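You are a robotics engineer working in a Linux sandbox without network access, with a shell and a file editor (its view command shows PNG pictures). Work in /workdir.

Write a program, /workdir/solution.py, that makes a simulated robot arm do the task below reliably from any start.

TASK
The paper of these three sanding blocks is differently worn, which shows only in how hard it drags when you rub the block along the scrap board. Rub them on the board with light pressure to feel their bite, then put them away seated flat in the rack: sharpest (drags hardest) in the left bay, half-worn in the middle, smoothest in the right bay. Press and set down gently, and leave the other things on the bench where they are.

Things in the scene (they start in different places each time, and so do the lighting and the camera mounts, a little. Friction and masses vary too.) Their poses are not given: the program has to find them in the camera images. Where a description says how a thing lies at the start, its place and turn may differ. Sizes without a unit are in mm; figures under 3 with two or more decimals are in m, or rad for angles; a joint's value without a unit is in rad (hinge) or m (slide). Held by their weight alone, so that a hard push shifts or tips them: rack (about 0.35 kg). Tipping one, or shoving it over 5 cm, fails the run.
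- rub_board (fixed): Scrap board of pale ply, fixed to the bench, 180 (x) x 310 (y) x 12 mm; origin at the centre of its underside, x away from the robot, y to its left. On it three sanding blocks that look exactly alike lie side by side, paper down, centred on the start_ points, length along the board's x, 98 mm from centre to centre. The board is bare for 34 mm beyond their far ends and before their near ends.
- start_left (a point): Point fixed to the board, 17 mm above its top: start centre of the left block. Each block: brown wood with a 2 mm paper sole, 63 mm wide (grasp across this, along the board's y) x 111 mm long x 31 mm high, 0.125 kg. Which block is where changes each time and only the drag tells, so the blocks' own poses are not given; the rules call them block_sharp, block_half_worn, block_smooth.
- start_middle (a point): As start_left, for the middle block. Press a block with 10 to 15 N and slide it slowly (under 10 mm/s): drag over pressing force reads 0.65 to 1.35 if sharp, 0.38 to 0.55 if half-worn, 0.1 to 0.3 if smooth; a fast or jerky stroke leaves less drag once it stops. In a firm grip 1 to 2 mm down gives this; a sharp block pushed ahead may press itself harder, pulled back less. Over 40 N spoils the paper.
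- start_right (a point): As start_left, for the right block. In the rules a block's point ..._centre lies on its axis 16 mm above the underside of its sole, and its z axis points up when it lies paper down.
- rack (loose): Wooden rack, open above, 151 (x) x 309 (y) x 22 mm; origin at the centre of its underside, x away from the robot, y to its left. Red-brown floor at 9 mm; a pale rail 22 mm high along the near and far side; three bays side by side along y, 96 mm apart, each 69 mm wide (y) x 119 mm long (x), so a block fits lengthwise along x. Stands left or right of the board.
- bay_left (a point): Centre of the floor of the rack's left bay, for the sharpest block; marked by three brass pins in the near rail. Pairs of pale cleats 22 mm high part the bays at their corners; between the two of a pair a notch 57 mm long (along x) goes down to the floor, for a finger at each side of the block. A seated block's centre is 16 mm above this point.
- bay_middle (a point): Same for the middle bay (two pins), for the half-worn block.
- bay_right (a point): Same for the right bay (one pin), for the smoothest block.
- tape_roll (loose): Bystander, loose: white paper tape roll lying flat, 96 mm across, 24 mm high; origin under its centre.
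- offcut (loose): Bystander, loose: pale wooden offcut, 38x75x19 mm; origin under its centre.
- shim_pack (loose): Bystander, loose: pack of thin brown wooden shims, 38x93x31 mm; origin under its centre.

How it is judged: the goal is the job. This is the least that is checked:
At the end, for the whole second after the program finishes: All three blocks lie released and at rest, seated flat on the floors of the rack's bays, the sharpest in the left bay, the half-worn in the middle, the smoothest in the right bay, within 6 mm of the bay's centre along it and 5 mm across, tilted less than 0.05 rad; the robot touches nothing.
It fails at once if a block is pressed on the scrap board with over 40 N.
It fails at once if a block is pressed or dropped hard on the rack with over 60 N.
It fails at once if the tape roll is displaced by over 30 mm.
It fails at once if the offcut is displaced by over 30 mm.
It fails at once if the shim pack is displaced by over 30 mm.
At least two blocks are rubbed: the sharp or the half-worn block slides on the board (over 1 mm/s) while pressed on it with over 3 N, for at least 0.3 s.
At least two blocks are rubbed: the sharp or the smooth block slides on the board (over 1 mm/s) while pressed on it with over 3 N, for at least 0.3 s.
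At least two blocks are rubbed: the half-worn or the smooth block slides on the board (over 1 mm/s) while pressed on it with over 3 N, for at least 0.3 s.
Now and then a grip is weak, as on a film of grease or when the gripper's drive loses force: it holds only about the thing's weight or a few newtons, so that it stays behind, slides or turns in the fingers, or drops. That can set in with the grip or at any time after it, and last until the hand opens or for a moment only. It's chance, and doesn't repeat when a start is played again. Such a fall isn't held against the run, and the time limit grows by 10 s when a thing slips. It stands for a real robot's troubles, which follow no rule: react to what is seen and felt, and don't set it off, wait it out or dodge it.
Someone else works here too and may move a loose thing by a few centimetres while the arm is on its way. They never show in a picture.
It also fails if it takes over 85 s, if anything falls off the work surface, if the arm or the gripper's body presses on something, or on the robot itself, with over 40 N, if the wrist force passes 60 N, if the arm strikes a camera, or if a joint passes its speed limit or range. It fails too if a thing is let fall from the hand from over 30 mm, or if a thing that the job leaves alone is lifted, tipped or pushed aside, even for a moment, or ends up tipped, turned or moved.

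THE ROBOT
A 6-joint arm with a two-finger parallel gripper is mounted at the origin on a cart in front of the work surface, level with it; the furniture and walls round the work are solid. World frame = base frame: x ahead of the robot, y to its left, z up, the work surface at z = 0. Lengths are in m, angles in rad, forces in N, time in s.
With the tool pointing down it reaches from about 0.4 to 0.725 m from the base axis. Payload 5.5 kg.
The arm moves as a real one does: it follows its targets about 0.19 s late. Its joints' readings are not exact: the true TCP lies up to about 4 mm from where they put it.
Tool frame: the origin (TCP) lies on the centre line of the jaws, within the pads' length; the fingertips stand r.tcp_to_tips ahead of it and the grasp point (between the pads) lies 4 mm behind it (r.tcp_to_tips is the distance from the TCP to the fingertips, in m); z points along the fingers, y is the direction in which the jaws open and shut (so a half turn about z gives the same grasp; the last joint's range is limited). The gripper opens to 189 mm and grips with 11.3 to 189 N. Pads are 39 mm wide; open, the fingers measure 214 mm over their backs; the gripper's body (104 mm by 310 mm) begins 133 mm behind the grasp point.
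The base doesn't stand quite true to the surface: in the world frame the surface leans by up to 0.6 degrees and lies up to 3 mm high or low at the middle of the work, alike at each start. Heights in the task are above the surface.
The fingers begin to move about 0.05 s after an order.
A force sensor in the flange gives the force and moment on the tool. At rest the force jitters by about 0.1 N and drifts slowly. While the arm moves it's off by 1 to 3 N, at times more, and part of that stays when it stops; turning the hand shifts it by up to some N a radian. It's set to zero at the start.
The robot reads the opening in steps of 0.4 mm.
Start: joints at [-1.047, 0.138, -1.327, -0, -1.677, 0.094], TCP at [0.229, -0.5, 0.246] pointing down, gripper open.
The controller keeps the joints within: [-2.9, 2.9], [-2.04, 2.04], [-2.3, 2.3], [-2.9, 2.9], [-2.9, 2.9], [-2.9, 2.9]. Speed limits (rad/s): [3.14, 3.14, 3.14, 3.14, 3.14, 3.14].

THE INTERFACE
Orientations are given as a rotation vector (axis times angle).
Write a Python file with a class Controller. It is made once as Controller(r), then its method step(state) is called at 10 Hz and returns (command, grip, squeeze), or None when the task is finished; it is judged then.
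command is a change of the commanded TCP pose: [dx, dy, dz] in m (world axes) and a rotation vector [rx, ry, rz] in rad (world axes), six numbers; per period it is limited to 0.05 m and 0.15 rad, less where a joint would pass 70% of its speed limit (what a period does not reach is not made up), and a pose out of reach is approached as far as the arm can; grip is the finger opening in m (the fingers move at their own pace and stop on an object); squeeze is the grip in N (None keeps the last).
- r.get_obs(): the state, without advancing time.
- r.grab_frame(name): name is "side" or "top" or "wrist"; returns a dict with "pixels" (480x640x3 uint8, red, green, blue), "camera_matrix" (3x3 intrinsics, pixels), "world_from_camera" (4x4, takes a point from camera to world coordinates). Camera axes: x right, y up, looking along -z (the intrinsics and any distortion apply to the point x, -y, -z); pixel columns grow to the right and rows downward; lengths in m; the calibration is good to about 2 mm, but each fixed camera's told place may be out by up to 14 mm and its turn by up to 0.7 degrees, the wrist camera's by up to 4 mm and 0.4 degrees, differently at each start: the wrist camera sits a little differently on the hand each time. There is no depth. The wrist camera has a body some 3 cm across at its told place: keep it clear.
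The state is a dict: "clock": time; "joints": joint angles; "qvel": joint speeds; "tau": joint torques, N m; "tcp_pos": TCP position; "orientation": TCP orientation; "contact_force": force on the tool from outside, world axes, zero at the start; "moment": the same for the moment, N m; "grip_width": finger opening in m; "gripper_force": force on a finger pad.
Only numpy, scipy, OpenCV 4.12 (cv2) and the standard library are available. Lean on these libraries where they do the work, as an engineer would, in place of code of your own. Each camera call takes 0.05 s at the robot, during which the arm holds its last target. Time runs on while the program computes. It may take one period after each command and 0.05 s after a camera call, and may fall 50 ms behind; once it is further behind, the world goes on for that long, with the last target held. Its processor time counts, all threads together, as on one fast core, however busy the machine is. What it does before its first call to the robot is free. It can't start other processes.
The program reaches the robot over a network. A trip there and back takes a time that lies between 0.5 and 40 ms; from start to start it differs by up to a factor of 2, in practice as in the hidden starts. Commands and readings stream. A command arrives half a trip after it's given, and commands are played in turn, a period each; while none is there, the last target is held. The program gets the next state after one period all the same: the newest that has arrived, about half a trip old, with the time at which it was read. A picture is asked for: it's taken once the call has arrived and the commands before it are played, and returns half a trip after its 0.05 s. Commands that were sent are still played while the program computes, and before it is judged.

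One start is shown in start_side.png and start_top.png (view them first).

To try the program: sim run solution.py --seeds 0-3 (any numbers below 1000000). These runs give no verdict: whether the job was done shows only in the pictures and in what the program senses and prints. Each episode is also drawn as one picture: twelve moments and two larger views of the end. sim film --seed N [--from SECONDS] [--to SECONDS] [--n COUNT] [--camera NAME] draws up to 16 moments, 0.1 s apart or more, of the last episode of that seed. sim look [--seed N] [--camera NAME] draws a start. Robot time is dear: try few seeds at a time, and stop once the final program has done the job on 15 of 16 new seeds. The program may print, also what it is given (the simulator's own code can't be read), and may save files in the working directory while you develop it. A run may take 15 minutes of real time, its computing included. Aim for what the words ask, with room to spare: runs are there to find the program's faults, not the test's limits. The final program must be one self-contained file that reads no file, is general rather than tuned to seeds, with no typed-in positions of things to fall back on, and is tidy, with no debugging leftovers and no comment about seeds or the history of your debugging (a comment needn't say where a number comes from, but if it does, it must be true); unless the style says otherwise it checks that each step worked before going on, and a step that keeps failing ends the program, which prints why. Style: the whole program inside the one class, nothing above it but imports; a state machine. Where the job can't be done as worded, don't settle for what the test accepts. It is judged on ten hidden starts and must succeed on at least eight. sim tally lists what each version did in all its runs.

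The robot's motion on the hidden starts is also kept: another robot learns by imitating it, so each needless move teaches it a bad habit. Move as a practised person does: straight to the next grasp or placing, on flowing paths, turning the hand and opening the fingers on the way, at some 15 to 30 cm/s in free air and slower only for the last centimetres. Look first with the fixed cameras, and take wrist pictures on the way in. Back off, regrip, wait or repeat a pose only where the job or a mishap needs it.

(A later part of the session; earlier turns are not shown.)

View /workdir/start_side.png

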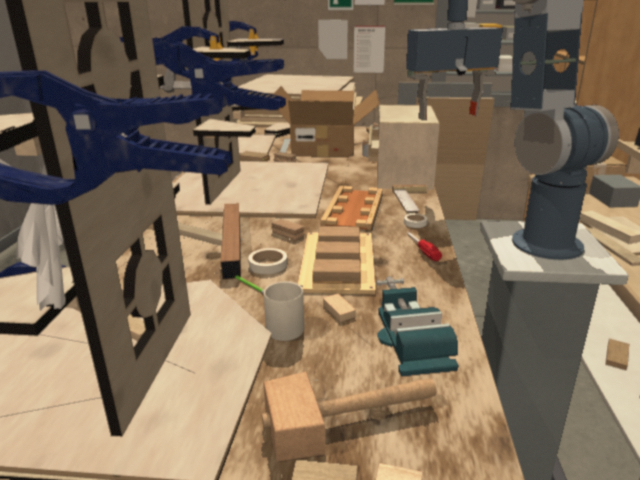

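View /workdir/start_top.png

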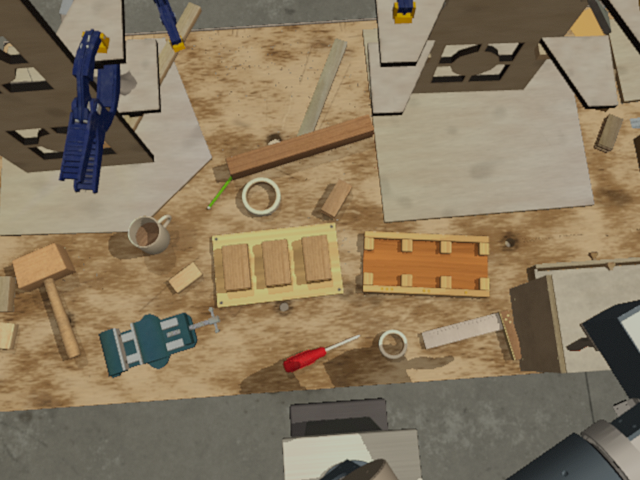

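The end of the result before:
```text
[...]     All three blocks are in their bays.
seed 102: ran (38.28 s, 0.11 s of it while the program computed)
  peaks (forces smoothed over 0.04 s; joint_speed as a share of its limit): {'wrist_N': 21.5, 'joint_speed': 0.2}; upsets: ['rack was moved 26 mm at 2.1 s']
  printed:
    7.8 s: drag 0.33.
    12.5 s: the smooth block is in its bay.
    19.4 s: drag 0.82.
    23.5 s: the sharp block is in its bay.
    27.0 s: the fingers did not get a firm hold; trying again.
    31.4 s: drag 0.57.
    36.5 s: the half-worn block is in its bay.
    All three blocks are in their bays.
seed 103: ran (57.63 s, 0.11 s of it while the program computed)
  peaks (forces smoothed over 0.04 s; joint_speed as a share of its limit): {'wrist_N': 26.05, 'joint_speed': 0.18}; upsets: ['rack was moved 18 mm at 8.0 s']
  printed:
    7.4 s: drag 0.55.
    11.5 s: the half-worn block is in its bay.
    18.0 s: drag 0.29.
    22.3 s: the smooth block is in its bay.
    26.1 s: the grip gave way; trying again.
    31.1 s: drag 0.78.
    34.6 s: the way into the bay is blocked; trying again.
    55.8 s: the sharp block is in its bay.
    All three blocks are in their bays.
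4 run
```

```bash
cd /workdir && cat pre_tidy.py wrap.py > dev.py; sim run dev.py --seeds 100,101,103 | grep -v drawn; ls -t pics | head -8; cat show.py
```

```text
seed 100: ran (48.15 s, 0.12 s of it while the program computed)
  peaks (forces smoothed over 0.04 s; joint_speed as a share of its limit): {'wrist_N': 30.51, 'joint_speed': 0.2}
  printed:
    7.4 s: drag 0.82.
    9.8 s: the way into the bay is blocked; trying again.
    touch -1.0
    18.6 s: the way into the bay is blocked; trying again.
    touch -3.4
    28.0 s: the way into the bay is blocked; trying again.
    touch -3.9
    37.5 s: the way into the bay is blocked; trying again.
    touch -3.5
    Giving up: the way into the bay is blocked, 5 times.
    log 31037
seed 101: ran (51.58 s, 0.16 s of it while the program computed)
  peaks (forces smoothed over 0.04 s; joint_speed as a share of its limit): {'wrist_N': 20.19, 'joint_speed': 0.18}
  printed:
    7.5 s: drag 0.27.
    touch -3.9
    ends [1. 1.]
    11.8 s: the smooth block is in its bay.
    17.9 s: drag 0.64.
    24.0 s: drag 0.45.
    26.4 s: the way into the bay is blocked; trying again.
    touch -3.5
    34.2 s: the fingers did not get a firm hold; trying again.
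    touch -4.5
    ends [0. 1.]
    40.4 s: the block is not seated; trying again.
    ends [1. 1.]
    41.4 s: the half-worn block is in its bay.
    touch -2.2
    ends [1. 1.]
    49.8 s: the sharp block is in its bay.
    All three blocks are in their bays.
    log 36906
seed 103: ran (52.71 s, 0.1 s of it while the program computed)
  peaks (forces smoothed over 0.04 s; joint_speed as a share of its limit): {'wrist_N': 25.79, 'joint_speed': 0.18}; upsets: ['rack was moved 18 mm at 7.9 s']
  printed:
    7.3 s: drag 0.56.
    touch -1.6
    ends [1. 1.]
    11.4 s: the half-worn block is in its bay.
    17.9 s: drag 0.31.
    touch -2.0
    ends [1.   0.96]
    22.1 s: the smooth block is in its bay.
    28.6 s: drag 0.87.
    32.1 s: the way into the bay is blocked; trying again.
    touch -1.3
    touch -1.2
    ends [1.   0.88]
    50.9 s: the sharp block is in its bay.
    All three blocks are in their bays.
    log 29526
3 run
film_78_103.png
film_78_101.png
film_78_100.png
film_75_103.png
film_75_102.png
film_75_101.png
film_75_100.png
film_71_27.png
import pickle,sys,numpy as np,cv2
from scipy.spatial.transform import Rotation as R
np.set_printoptions(precision=1,suppress=True,linewidth=200,floatmode='fixed')
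D=pickle.load(open(f'd/r{sys.argv[1]}.pkl','rb'))
mode=sys.argv[2]
a,b=(float(sys.argv[3]),float(sys.argv[4])) if len(sys.argv)>3 else (0,99)
if 'l' in mode:
  for st,s,t,bias,c in D['log']:
    if a<=st['clock']<=b: print(f"{st['clock']:.2f} {str(s):8s}",t[:3]*1e3,(st['tcp_pos']-t[:3])*1e3,st['contact_force']-bias,f"{st['grip_width']*1e3:.1f} {st['gripper_force']:.0f}",f'cpu {c:.3f}' if c>.02 else '')
if 'n' in mode:
  ims={}
  for i,t,w,p,q,dbg,ref,h,clear in D['notes']:
    if not a<=t<=b: continue
    print(i,f'{t:.1f} {w:6s}',p[:3,3]*1e3,R.from_matrix(p[:3,:3]).as_rotvec()*1e3,f'q {q:.2f} n {dbg[1].sum()}','' if ref is None else ref[:3,3]*1e3,'hand',h[:3,3]*1e3)
    im=ims.setdefault(i,D['frames'][i][2]['pixels'][...,::-1].copy())
    cv2.putText(im,f'{i} {t:.1f}',(5,120),0,.7,(255,255,255),2)
    for p,s,g in zip(*dbg):
        if s: cv2.circle(im,tuple(p.round().astype(int)),1,(0,255,0) if g else (255,0,0),-1)
  I=[v[100:400] for v in ims.values()][:18]
  while len(I)%3: I.append(I[0]*0)
  cv2.imwrite('m.png',np.vstack([np.hstack(I[i:i+3]) for i in range(0,len(I),3)]))
```

View /workdir/pics/film_78_100.png

```bash
cd /workdir && python show.py 31037 l 8.5 10.3; python show.py 31037 l 17.8 19; python show.py 31037 l 27.2 28.4;  python show.py 31037 n 0 30
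```

View /workdir/m.png

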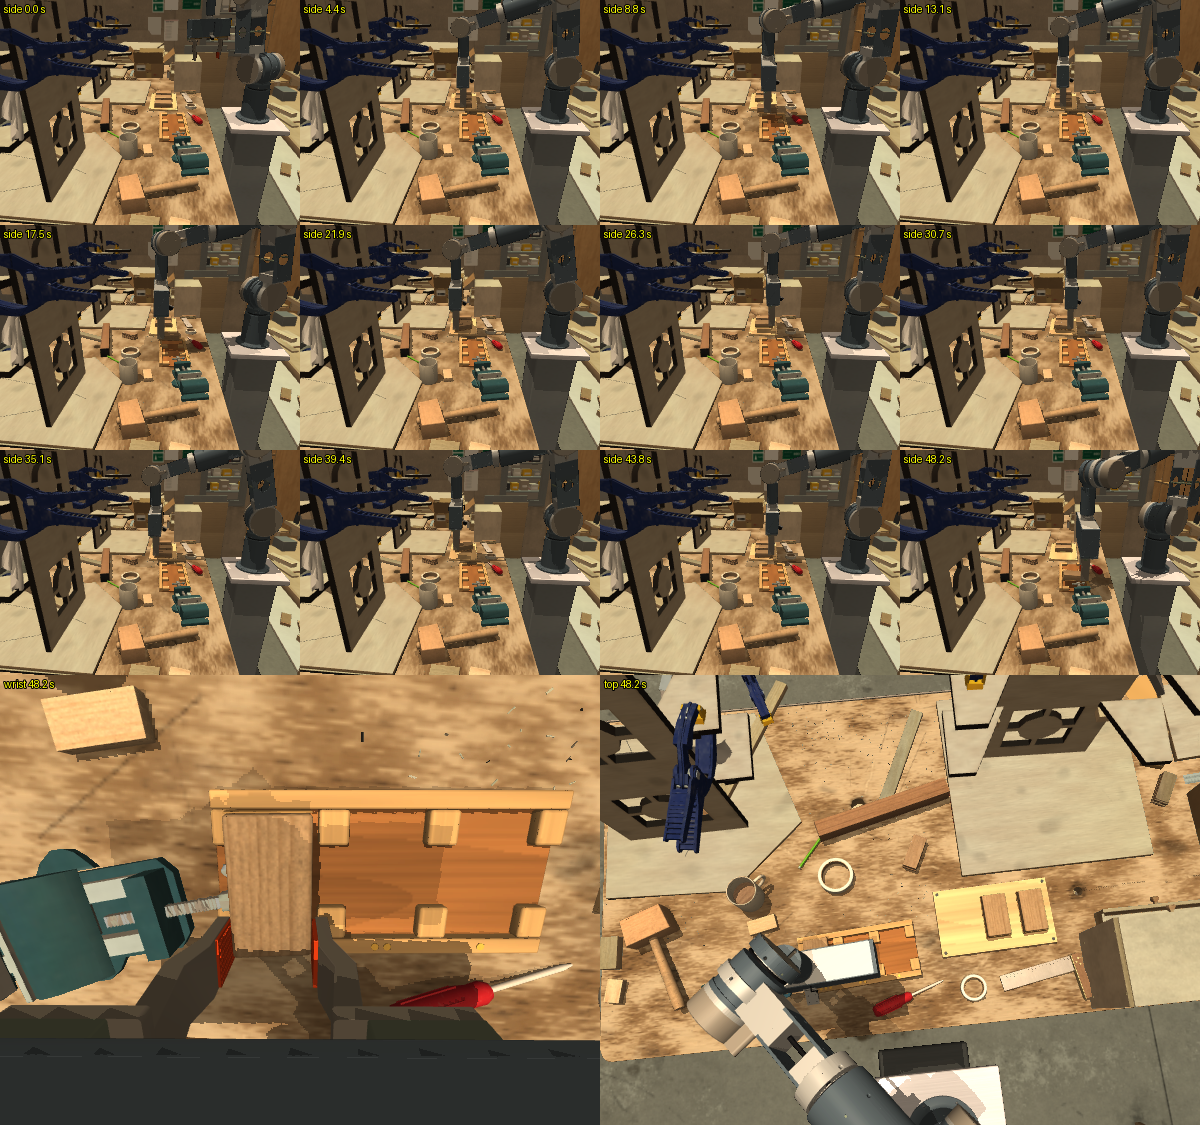

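```text
8.53 _carry   [496.1  75.2  67.6] [ 21.2 -85.2   4.1] [ 0.9 -0.3 -1.7] 63.3 15 
8.62 _carry   [490.7 102.7  67.6] [ 21.0 -85.3   4.1] [-0.2 -1.3 -1.9] 63.3 15 
8.72 _carry   [485.3 130.2  67.6] [ 20.8 -85.3   4.1] [ 1.8 -0.6 -0.6] 63.3 15 
8.82 _carry   [480.0 157.7  67.6] [ 20.7 -85.2   4.1] [-0.2 -2.2 -2.5] 63.3 15 
8.93 _carry   [474.6 185.1  67.6] [ 20.6 -85.1   4.1] [-0.7  1.3  0.7] 63.3 15 
9.03 _carry   [469.5 211.1  67.6] [ 19.4 -83.8   4.1] [-0.0 -0.9  0.1] 63.3 15 
9.12 _carry   [464.3 233.3  70.6] [ 16.4 -79.7  -0.7] [-4.1 -0.5 -3.7] 63.3 15 cpu 0.080
9.31 _carry   [460.2 250.7  70.6] [ 11.0 -53.9  -1.4] [ 1.1 -0.2 -4.1] 63.3 15 
9.41 _carry   [457.3 263.4  70.6] [ 11.4 -50.7  -0.6] [ 0.8 -0.2 -0.5] 63.3 15 
9.51 _carry   [455.4 271.3  64.8] [  9.6 -41.1   6.5] [-0.7  1.2 -1.5] 63.3 15 
9.61 _carry   [454.8 273.9  58.6] [  6.4 -27.4  13.3] [-0.3  2.2 -0.6] 63.3 15 
9.71 _seat    [454.8 273.9  54.0] [  2.8 -15.1  16.2] [0.8 0.2 1.0] 63.3 15 
9.81 _carry   [454.8 273.9  73.6] [ 0.2 -8.1 -8.0] [ 10.6 -28.7  15.0] 63.3 16 
9.91 _carry   [456.2 267.0  86.3] [ -1.1   1.4 -24.4] [  5.6 -30.3   6.6] 69.3 4 
10.01 _carry   [459.1 253.3  91.9] [ -2.9  18.9 -29.3] [-0.1 -0.3 -2.8] 64.9 15 
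10.11 _carry   [463.3 232.8  90.5] [ -8.6  38.6 -19.9] [-1.9 -1.0 -1.7] 64.9 15 
10.21 _carry   [469.0 205.4  82.2] [-13.2  60.6  -0.6] [-1.9  2.4 -0.4] 64.9 15 
17.84 _carry   [503.1 255.1  80.6] [  9.8 -53.2   1.0] [-1.1  2.4 -0.1] 63.3 15 
17.94 _carry   [500.4 267.3  80.6] [  9.8 -49.7   1.0] [ 0.1 -0.8 -0.7] 63.3 15 
18.04 _carry   [498.8 274.8  74.4] [  8.7 -39.5   7.5] [0.4 3.0 0.3] 63.3 15 
18.14 _carry   [498.4 276.9  68.2] [  5.8 -25.7  13.7] [ 0.9  1.6 -1.9] 63.3 15 
18.24 _seat    [498.4 276.9  63.7] [  2.3 -13.8  16.2] [ 0.1 -0.5  1.0] 63.3 15 
18.34 _seat    [499.2 271.9  60.2] [-0.8 -1.6 15.0] [-2.1 -1.5 -1.5] 63.3 15 cpu 0.068
18.52 _seat    [499.2 271.8  57.2] [ 2.0  5.5 12.7] [-1.9 -2.1  2.2] 63.3 15 
18.62 _carry   [499.2 271.8  75.3] [ 2.5  5.9 -8.0] [ 3.6 -1.5  6.7] 63.3 15 
18.73 _carry   [499.2 271.8  86.3] [  1.9   4.5 -22.8] [3.5 3.2 4.0] 63.3 15 
18.82 _carry   [500.6 265.0  90.4] [ -0.6   9.5 -27.5] [6.2 3.7 3.0] 63.3 15 
18.93 _carry   [503.5 251.2  87.5] [ -8.4  19.1 -19.9] [-3.7 -1.6 -3.2] 63.3 15 
27.28 _carry   [415.5 231.2  81.8] [ 15.7 -79.1  -1.7] [-1.9 -0.0 -0.8] 63.3 15 cpu 0.052
27.47 _carry   [412.6 248.5  81.8] [  8.8 -53.5  -1.9] [-1.4  0.2 -1.9] 63.3 15 
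27.57 _carry   [410.5 261.0  81.8] [  8.3 -50.2  -1.0] [ 1.5 -0.9 -1.0] 63.3 15 
27.67 _carry   [409.3 268.6  75.6] [  6.9 -40.3   6.9] [ 0.9  0.0 -1.5] 63.3 15 
27.77 _carry   [408.9 270.7  69.4] [  4.5 -26.4  13.8] [ 0.2  0.6 -0.2] 63.3 15 
27.87 _seat    [408.9 270.7  64.9] [  1.2 -14.6  16.5] [-1.9  0.3  0.6] 63.3 15 
27.97 _carry   [408.9 270.7  84.5] [-0.5 -7.0 -8.0] [-4.6 -8.5 11.4] 63.3 15 
28.07 _carry   [410.3 263.9  97.1] [ -2.0   3.7 -24.5] [ -2.0 -14.2  12.9] 63.3 15 
28.17 _carry   [413.2 250.2 102.7] [ -4.2  19.5 -29.5] [-0.6 -0.4 -2.8] 63.3 15 
28.27 _carry   [417.4 229.6 101.2] [ -8.8  39.5 -19.6] [-0.2  1.3 -1.2] 63.3 15 
28.37 _carry   [423.1 202.2  92.8] [-13.2  60.8  -0.3] [0.7 2.0 0.2] 63.3 15 
2 1.9 block  [ 529.9 -101.9   13.5] [-0.0 -0.0 47.2] q 0.90 n 90  hand [ 416.6 -265.9  221.3]
3 2.7 block  [ 531.1 -104.1   13.4] [ 0.0 -0.0 29.3] q 0.59 n 99  hand [ 520.1 -122.6  102.0]
4 7.8 held   [ -1.5  -0.5 -18.6] [0.0 4.6 0.3] q 0.90 n 52 [ -0.1   0.0 -17.7] hand [ 527.4 -103.3   47.6]
5 9.1 held   [ -1.6  -0.5 -18.8] [0.0 5.6 0.0] q 0.96 n 52 [ -1.5   0.0 -18.6] hand [478.4 162.4  69.5]
5 9.1 rack   [460.0 178.0   2.8] [ 0.2 -0.2 71.2] q 0.62 n 163  hand [478.4 162.4  69.5]
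6 13.8 block  [ 530.3 -101.2   13.6] [ 0.0  0.0 34.2] q 0.84 n 79  hand [ 532.6 -101.6   31.2]
7 14.6 block  [ 531.1 -100.6   12.6] [-0.0  0.0 46.4] q 0.90 n 80  hand [ 555.5 -102.9   93.4]
8 16.4 held   [-45.7   0.0 -27.9] [-0.0  2.4 -0.2] q 0.86 n 42 [-45.2   0.0 -25.7] hand [572.7 -97.9  56.6]
9 17.7 held   [-45.5   0.1 -28.7] [-0.0 -2.0 -0.5] q 1.00 n 42 [-45.7   0.0 -27.9] hand [520.6 167.1  82.3]
9 17.7 rack   [459.9 177.9   3.0] [ 0.1 -0.1 71.4] q 0.58 n 126  hand [520.6 167.1  82.3]
10 18.3 held   [-45.7   0.1 -28.9] [-0.0 -1.0 -0.1] q 0.95 n 42 [-45.5   0.0 -28.7] hand [498.6 272.2  73.8]
10 18.3 rack   [460.5 172.8   1.6] [ 0.5 -0.3 71.8] q 0.83 n 156  hand [498.6 272.2  73.8]
11 23.2 block  [ 524.6 -103.0   13.6] [-0.0 -0.0 41.7] q 0.84 n 80  hand [ 576.6 -100.3   39.1]
12 24.2 block  [ 525.8 -103.7   15.0] [ 0.0  0.0 32.3] q 0.62 n 80  hand [ 500.1 -104.7   98.7]
13 26.0 held   [ 45.5   0.3 -27.5] [-0.0  0.8  1.2] q 0.75 n 65 [ 44.9   0.0 -25.6] hand [ 477.8 -104.7   59.8]
14 27.3 held   [ 44.2   0.3 -29.9] [-0.0  1.6  1.0] q 0.91 n 54 [ 45.5   0.0 -27.5] hand [429.0 161.0  79.9]
14 27.3 rack   [459.9 178.1   2.9] [ 0.2 -0.1 71.4] q 0.55 n 216  hand [429.0 161.0  79.9]
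```

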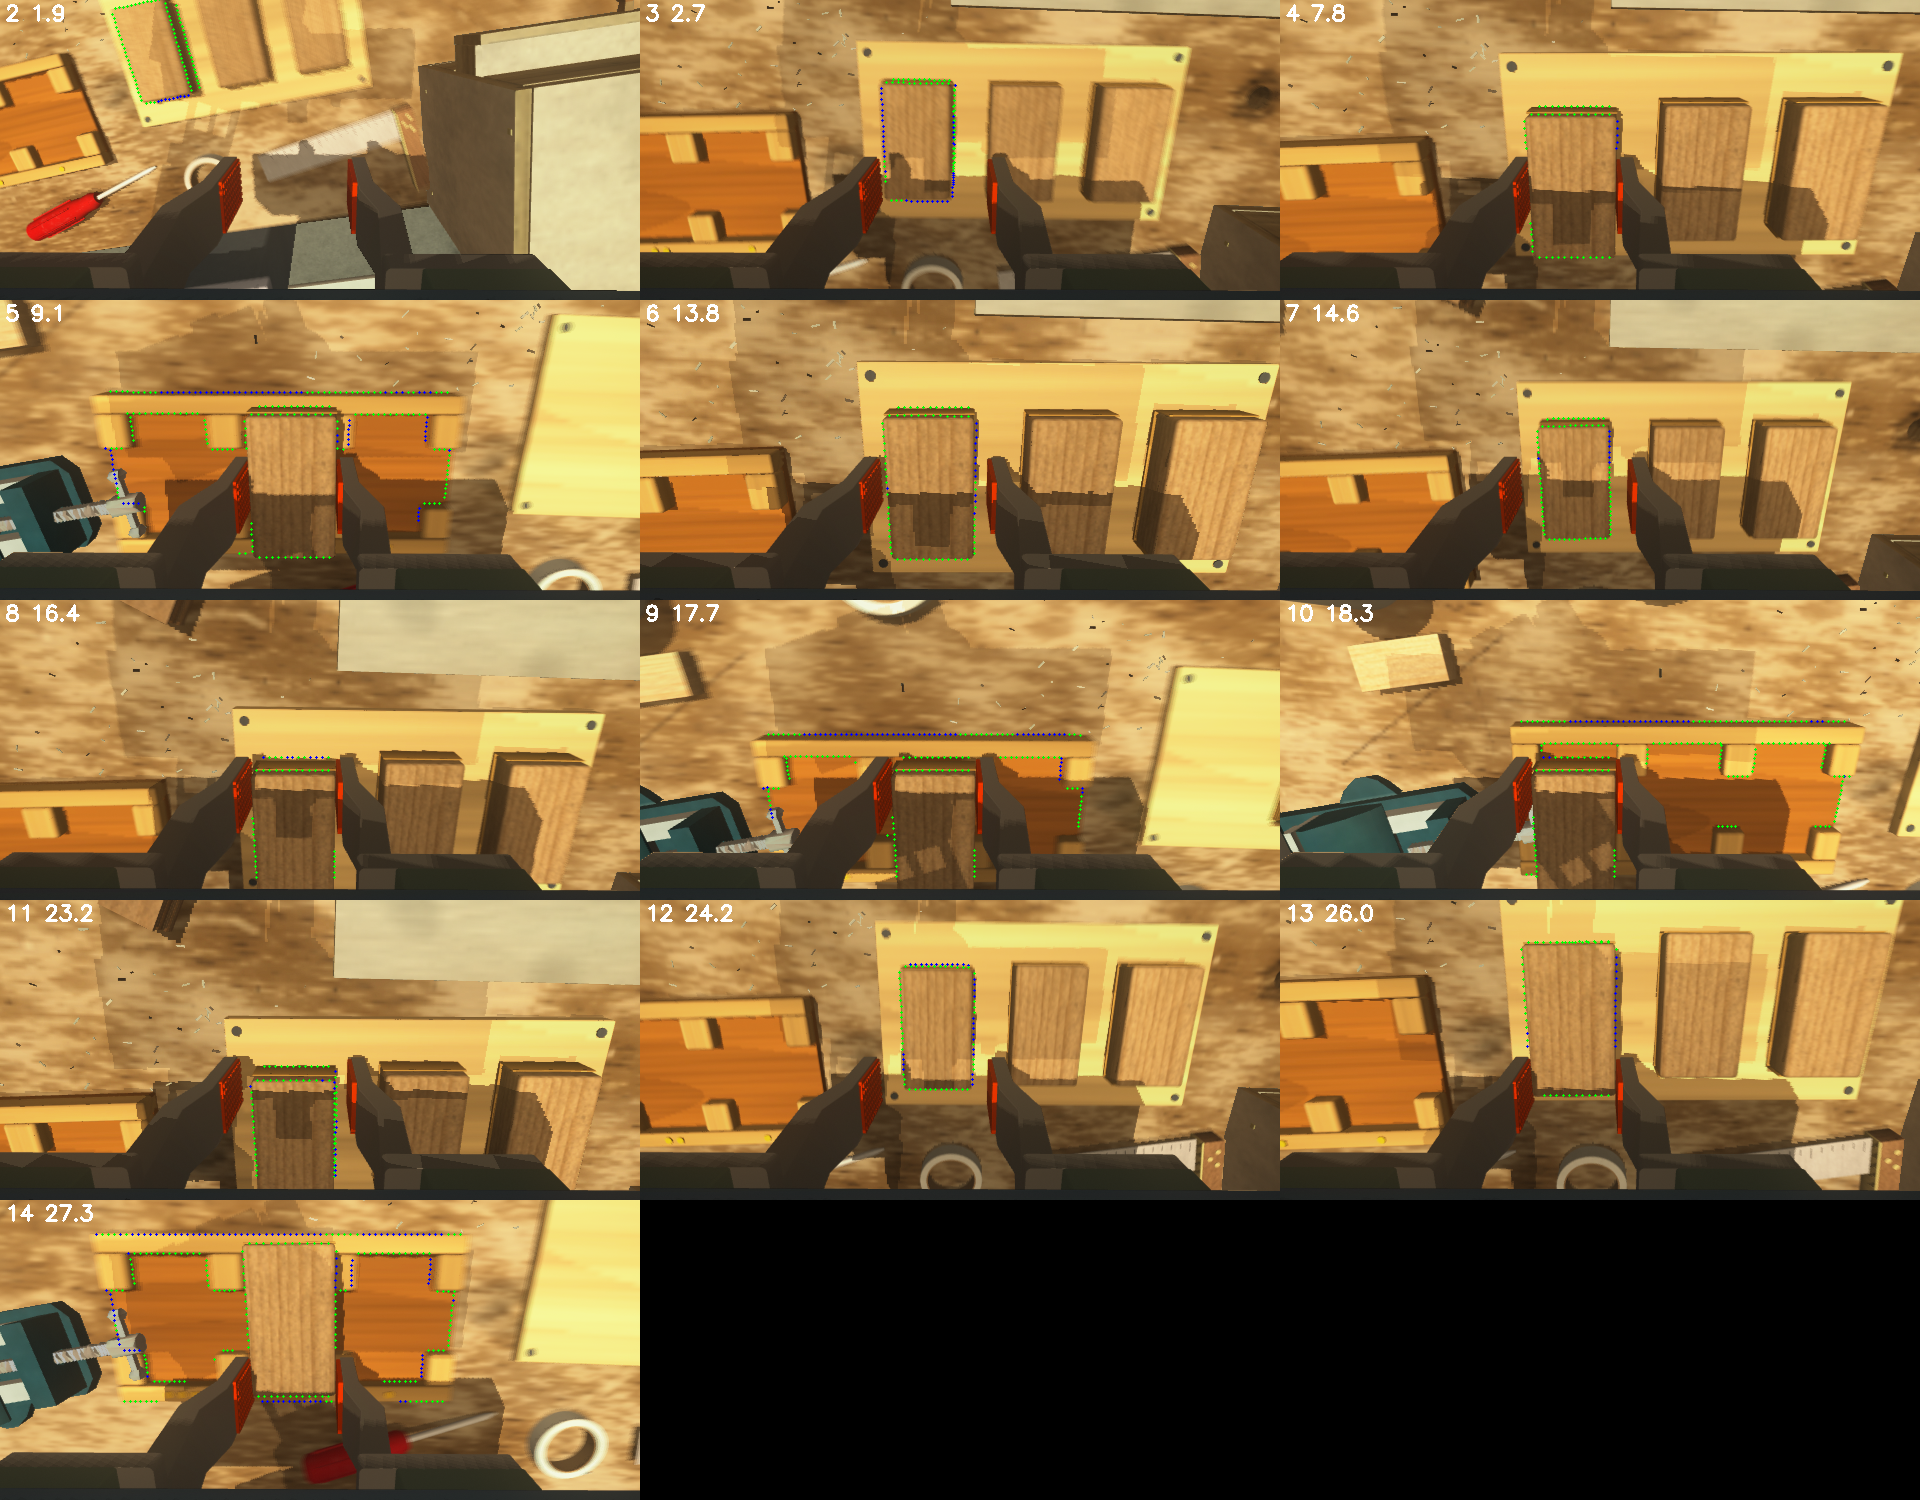

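```bash
cd /workdir && python show.py 36906 l 25 26.8; python show.py 36906 n 23 42; cp m.png m1.png; python show.py 29526 l 31 32.6; python show.py 29526 n 28 52
```

View /workdir/m1.png

View /workdir/m.png

```text
25.07 _carry   [ 551.4 -118.0   89.6] [  0.5 -85.2   5.0] [0.8 0.3 1.4] 63.3 15 
25.17 _carry   [552.4 -90.0  89.6] [  0.7 -85.4   5.1] [ 0.7 -0.4 -0.7] 63.3 15 
25.27 _carry   [553.5 -62.0  89.6] [  0.7 -85.3   5.1] [-0.2 -2.0 -0.2] 63.3 15 
25.37 _carry   [554.6 -34.0  89.6] [  0.7 -85.2   5.1] [ 1.2 -1.2  0.1] 63.3 15 
25.47 _carry   [555.6  -6.1  89.6] [  0.7 -85.1   5.1] [ 1.0 -1.8 -1.9] 63.3 15 
25.57 _carry   [556.7  21.9  89.6] [  0.6 -85.0   5.1] [ 0.2 -2.2 -1.8] 63.3 15 
25.67 _carry   [557.8  49.9  89.6] [  0.6 -84.9   5.0] [-0.2  0.2 -1.6] 63.3 15 
25.77 _carry   [558.8  77.9  89.6] [  0.4 -84.8   5.0] [ 0.7 -0.6 -1.9] 63.3 15 
25.87 _carry   [559.7 101.7  89.1] [ -0.9 -80.7   5.3] [ 1.6 -0.8  2.5] 63.3 15 cpu 0.078
26.04 _carry   [560.4 120.6  89.1] [ -2.5 -56.6   3.4] [-0.2  1.2 -1.7] 63.3 15 
26.14 _carry   [560.9 134.5  89.1] [ -2.2 -53.2   3.1] [ 0.5 -2.7 -1.7] 63.3 15 
26.24 _carry   [561.3 143.6  82.1] [ -1.3 -43.1   9.9] [ 0.3 -0.2 -3.2] 63.3 15 
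26.34 _carry   [561.4 147.6  69.4] [ -0.2 -29.3  22.3] [ 0.4  0.5 -1.5] 63.3 15 
26.44 _carry   [561.5 149.5  96.8] [ -1.3 -18.0  -8.0] [0.6 3.2 4.1] 63.3 15 
26.54 _carry   [561.3 144.5 117.2] [ -0.3  -3.7 -34.9] [3.1 3.4 0.5] 63.3 15 
26.64 _carry   [560.9 132.4 130.5] [  0.7  13.5 -48.0] [-0.9  2.6 -2.5] 63.3 15 
26.74 _carry   [560.3 113.4 136.9] [  0.6  33.3 -41.4] [ 1.0  0.9 -0.0] 63.3 15 
12 24.4 held   [  0.0  -0.2 -18.0] [ 0.0 -3.4  0.7] q 0.92 n 53 [ -0.3   0.0 -17.7] hand [ 539.8 -299.6   46.7]
13 25.9 held   [  0.0  -0.3 -17.6] [ 0.0 -2.8  0.8] q 0.79 n 52 [  0.0   0.0 -18.0] hand [558.4  27.9  94.0]
13 25.9 rack   [561.5 147.6   4.6] [  1.3  -0.6 -24.0] q 0.82 n 211  hand [558.4  27.9  94.0]
14 31.6 block  [ 547.9 -299.2   11.7] [-0.0  0.0 38.7] q 0.95 n 80  hand [ 546.3 -299.1   26.3]
15 32.4 block  [ 548.1 -299.2   11.8] [-0.0  0.0 34.1] q 0.95 n 80  hand [ 569.0 -301.0   92.3]
16 34.4 block  [ 546.1 -299.9   10.6] [-0.0 -0.0 43.8] q 1.00 n 60  hand [ 592.8 -297.8   36.9]
17 35.3 held   [-46.6  -0.3 -26.4] [ 0.0 -3.1  0.4] q 0.98 n 41 [-46.7   0.0 -26.3] hand [ 590.0 -296.5   58.5]
18 36.8 held   [-46.8  -0.0 -26.9] [ 0.0 -3.3  0.3] q 0.93 n 41 [-46.6   0.0 -26.4] hand [605.5  29.7 102.6]
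18 36.8 rack   [561.5 147.2   4.6] [  1.2  -0.1 -22.9] q 0.99 n 146  hand [605.5  29.7 102.6]
19 37.4 held   [-47.1  -0.3 -27.7] [ 0.0 -3.4  0.3] q 0.98 n 41 [-46.8   0.0 -26.9] hand [609.9 141.8  90.0]
19 37.4 rack   [562.1 148.2   4.5] [  0.6  -0.1 -22.3] q 0.98 n 136  hand [609.9 141.8  90.0]
20 40.4 seated [-1.2 -0.4 -3.9] [-7.4 10.6  6.4] q 1.00 n 54  hand [606.7 146.6  36.0]
21 41.4 rack   [562.2 148.6   4.5] [  0.7  -0.4 -22.8] q 0.77 n 269  hand [563.7 148.7 121.2]
21 41.4 seated [-0.3  0.4 -5.0] [ 0.5 -3.0  1.7] q 1.00 n 80  hand [563.7 148.7 121.2]
31.03 _carry   [483.2 196.7  88.5] [  7.0 -50.8   2.4] [0.1 0.1 0.1] 63.3 15 
31.13 _carry   [481.2 208.3  88.5] [  4.9 -46.0   1.5] [-0.6 -0.9  0.2] 63.3 15 
31.23 _carry   [480.0 215.1  81.5] [  3.1 -35.6   8.4] [ 0.1  1.2 -0.6] 63.3 15 
31.33 _carry   [479.8 216.4  68.1] [  1.0 -22.0  21.6] [0.6 2.0 0.4] 63.3 15 
31.43 _seat    [479.8 216.4  61.8] [  0.0 -10.5  25.0] [0.7 2.1 0.6] 63.3 15 
31.53 _carry   [479.8 216.4  86.4] [ 2.3 -2.4 -5.0] [0.0 0.5 0.3] 63.3 15 cpu 0.064
31.71 _carry   [479.2 209.5 104.0] [  2.9   8.1 -35.3] [ 0.6 -1.7 -4.7] 63.3 15 
31.81 _carry   [478.1 197.0 114.6] [  0.8  19.0 -45.1] [ 0.1 -4.6 -6.9] 63.3 15 
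31.91 _carry   [477.4 189.4 118.2] [ -1.6  23.9 -35.4] [-1.4  0.4 -1.7] 63.3 15 
32.01 _carry   [477.3 187.3 114.8] [ -0.9  19.6 -16.1] [ 1.4 -0.8  1.0] 63.3 15 
32.11 _carry   [477.2 186.3 117.9] [-0.3 11.7 -8.0] [ 0.5 -1.8  4.2] 63.3 15 
32.21 _carry   [478.5 178.4 113.9] [-0.5 13.8  1.0] [-0.5 -0.7  1.6] 63.3 15 
32.31 _carry   [481.1 163.6 103.0] [-2.3 25.4 14.4] [-1.4  0.1  1.0] 63.3 15 
32.41 _carry   [485.2 142.0  93.1] [-4.9 42.9 25.6] [0.7 1.6 3.9] 63.3 15 
32.51 _carry   [490.5 114.5  88.1] [-9.9 60.4 25.8] [-1.0  2.6  1.0] 63.3 15 
16 29.0 held   [ -0.1  -0.5 -17.9] [0.0 5.3 1.0] q 0.98 n 52 [  0.0   0.0 -17.8] hand [ 569.4 -321.5   47.0]
17 30.9 held   [ -0.2  -0.6 -17.7] [0.0 5.4 0.8] q 0.96 n 52 [ -0.1   0.0 -17.9] hand [499.6 112.2  92.4]
17 30.9 rack   [483.8 120.5   3.7] [ 0.7  0.0 43.3] q 0.81 n 140  hand [499.6 112.2  92.4]
18 31.5 held   [ -0.1  -0.6 -17.4] [0.0 5.6 0.8] q 0.98 n 52 [ -0.2   0.0 -17.7] hand [483.0 215.5  79.8]
18 31.5 rack   [481.0  91.4   3.7] [ 0.1  0.1 40.4] q 0.61 n 118  hand [483.0 215.5  79.8]
19 41.9 rack   [480.8 121.1   3.7] [-0.2 -0.3 18.8] q 0.58 n 137  hand [509.0 188.2  80.6]
20 43.6 block  [ 575.5 -324.0   12.7] [-0.0 -0.0 80.0] q 0.70 n 102  hand [ 556.3 -163.4   95.3]
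21 44.2 block  [ 574.7 -322.2   11.9] [-0.0  0.0 86.6] q 1.00 n 66  hand [ 573.8 -304.8   88.4]
22 46.0 held   [ -0.6  -0.5 -18.5] [0.0 4.9 0.7] q 0.98 n 52 [ -0.3   0.0 -17.7] hand [ 571.5 -320.5   50.0]
23 47.9 held   [ -0.6  -0.6 -18.2] [0.0 5.5 0.7] q 0.98 n 52 [ -0.6   0.0 -18.5] hand [501.8 110.6  94.3]
23 47.9 rack   [481.9 120.8   3.7] [ 0.3  0.2 25.9] q 0.49 n 146  hand [501.8 110.6  94.3]
24 48.5 held   [ -0.7  -0.6 -18.4] [0.0 5.6 0.4] q 1.00 n 52 [ -0.6   0.0 -18.2] hand [483.7 215.3  81.4]
24 48.5 rack   [482.0 121.5   3.6] [ 0.2  0.2 24.9] q 0.62 n 133  hand [483.7 215.3  81.4]
25 50.9 seated [-0.3 -0.4 -1.6] [-6.0 17.1  2.4] q 0.91 n 70  hand [476.0 215.0  38.0]
```

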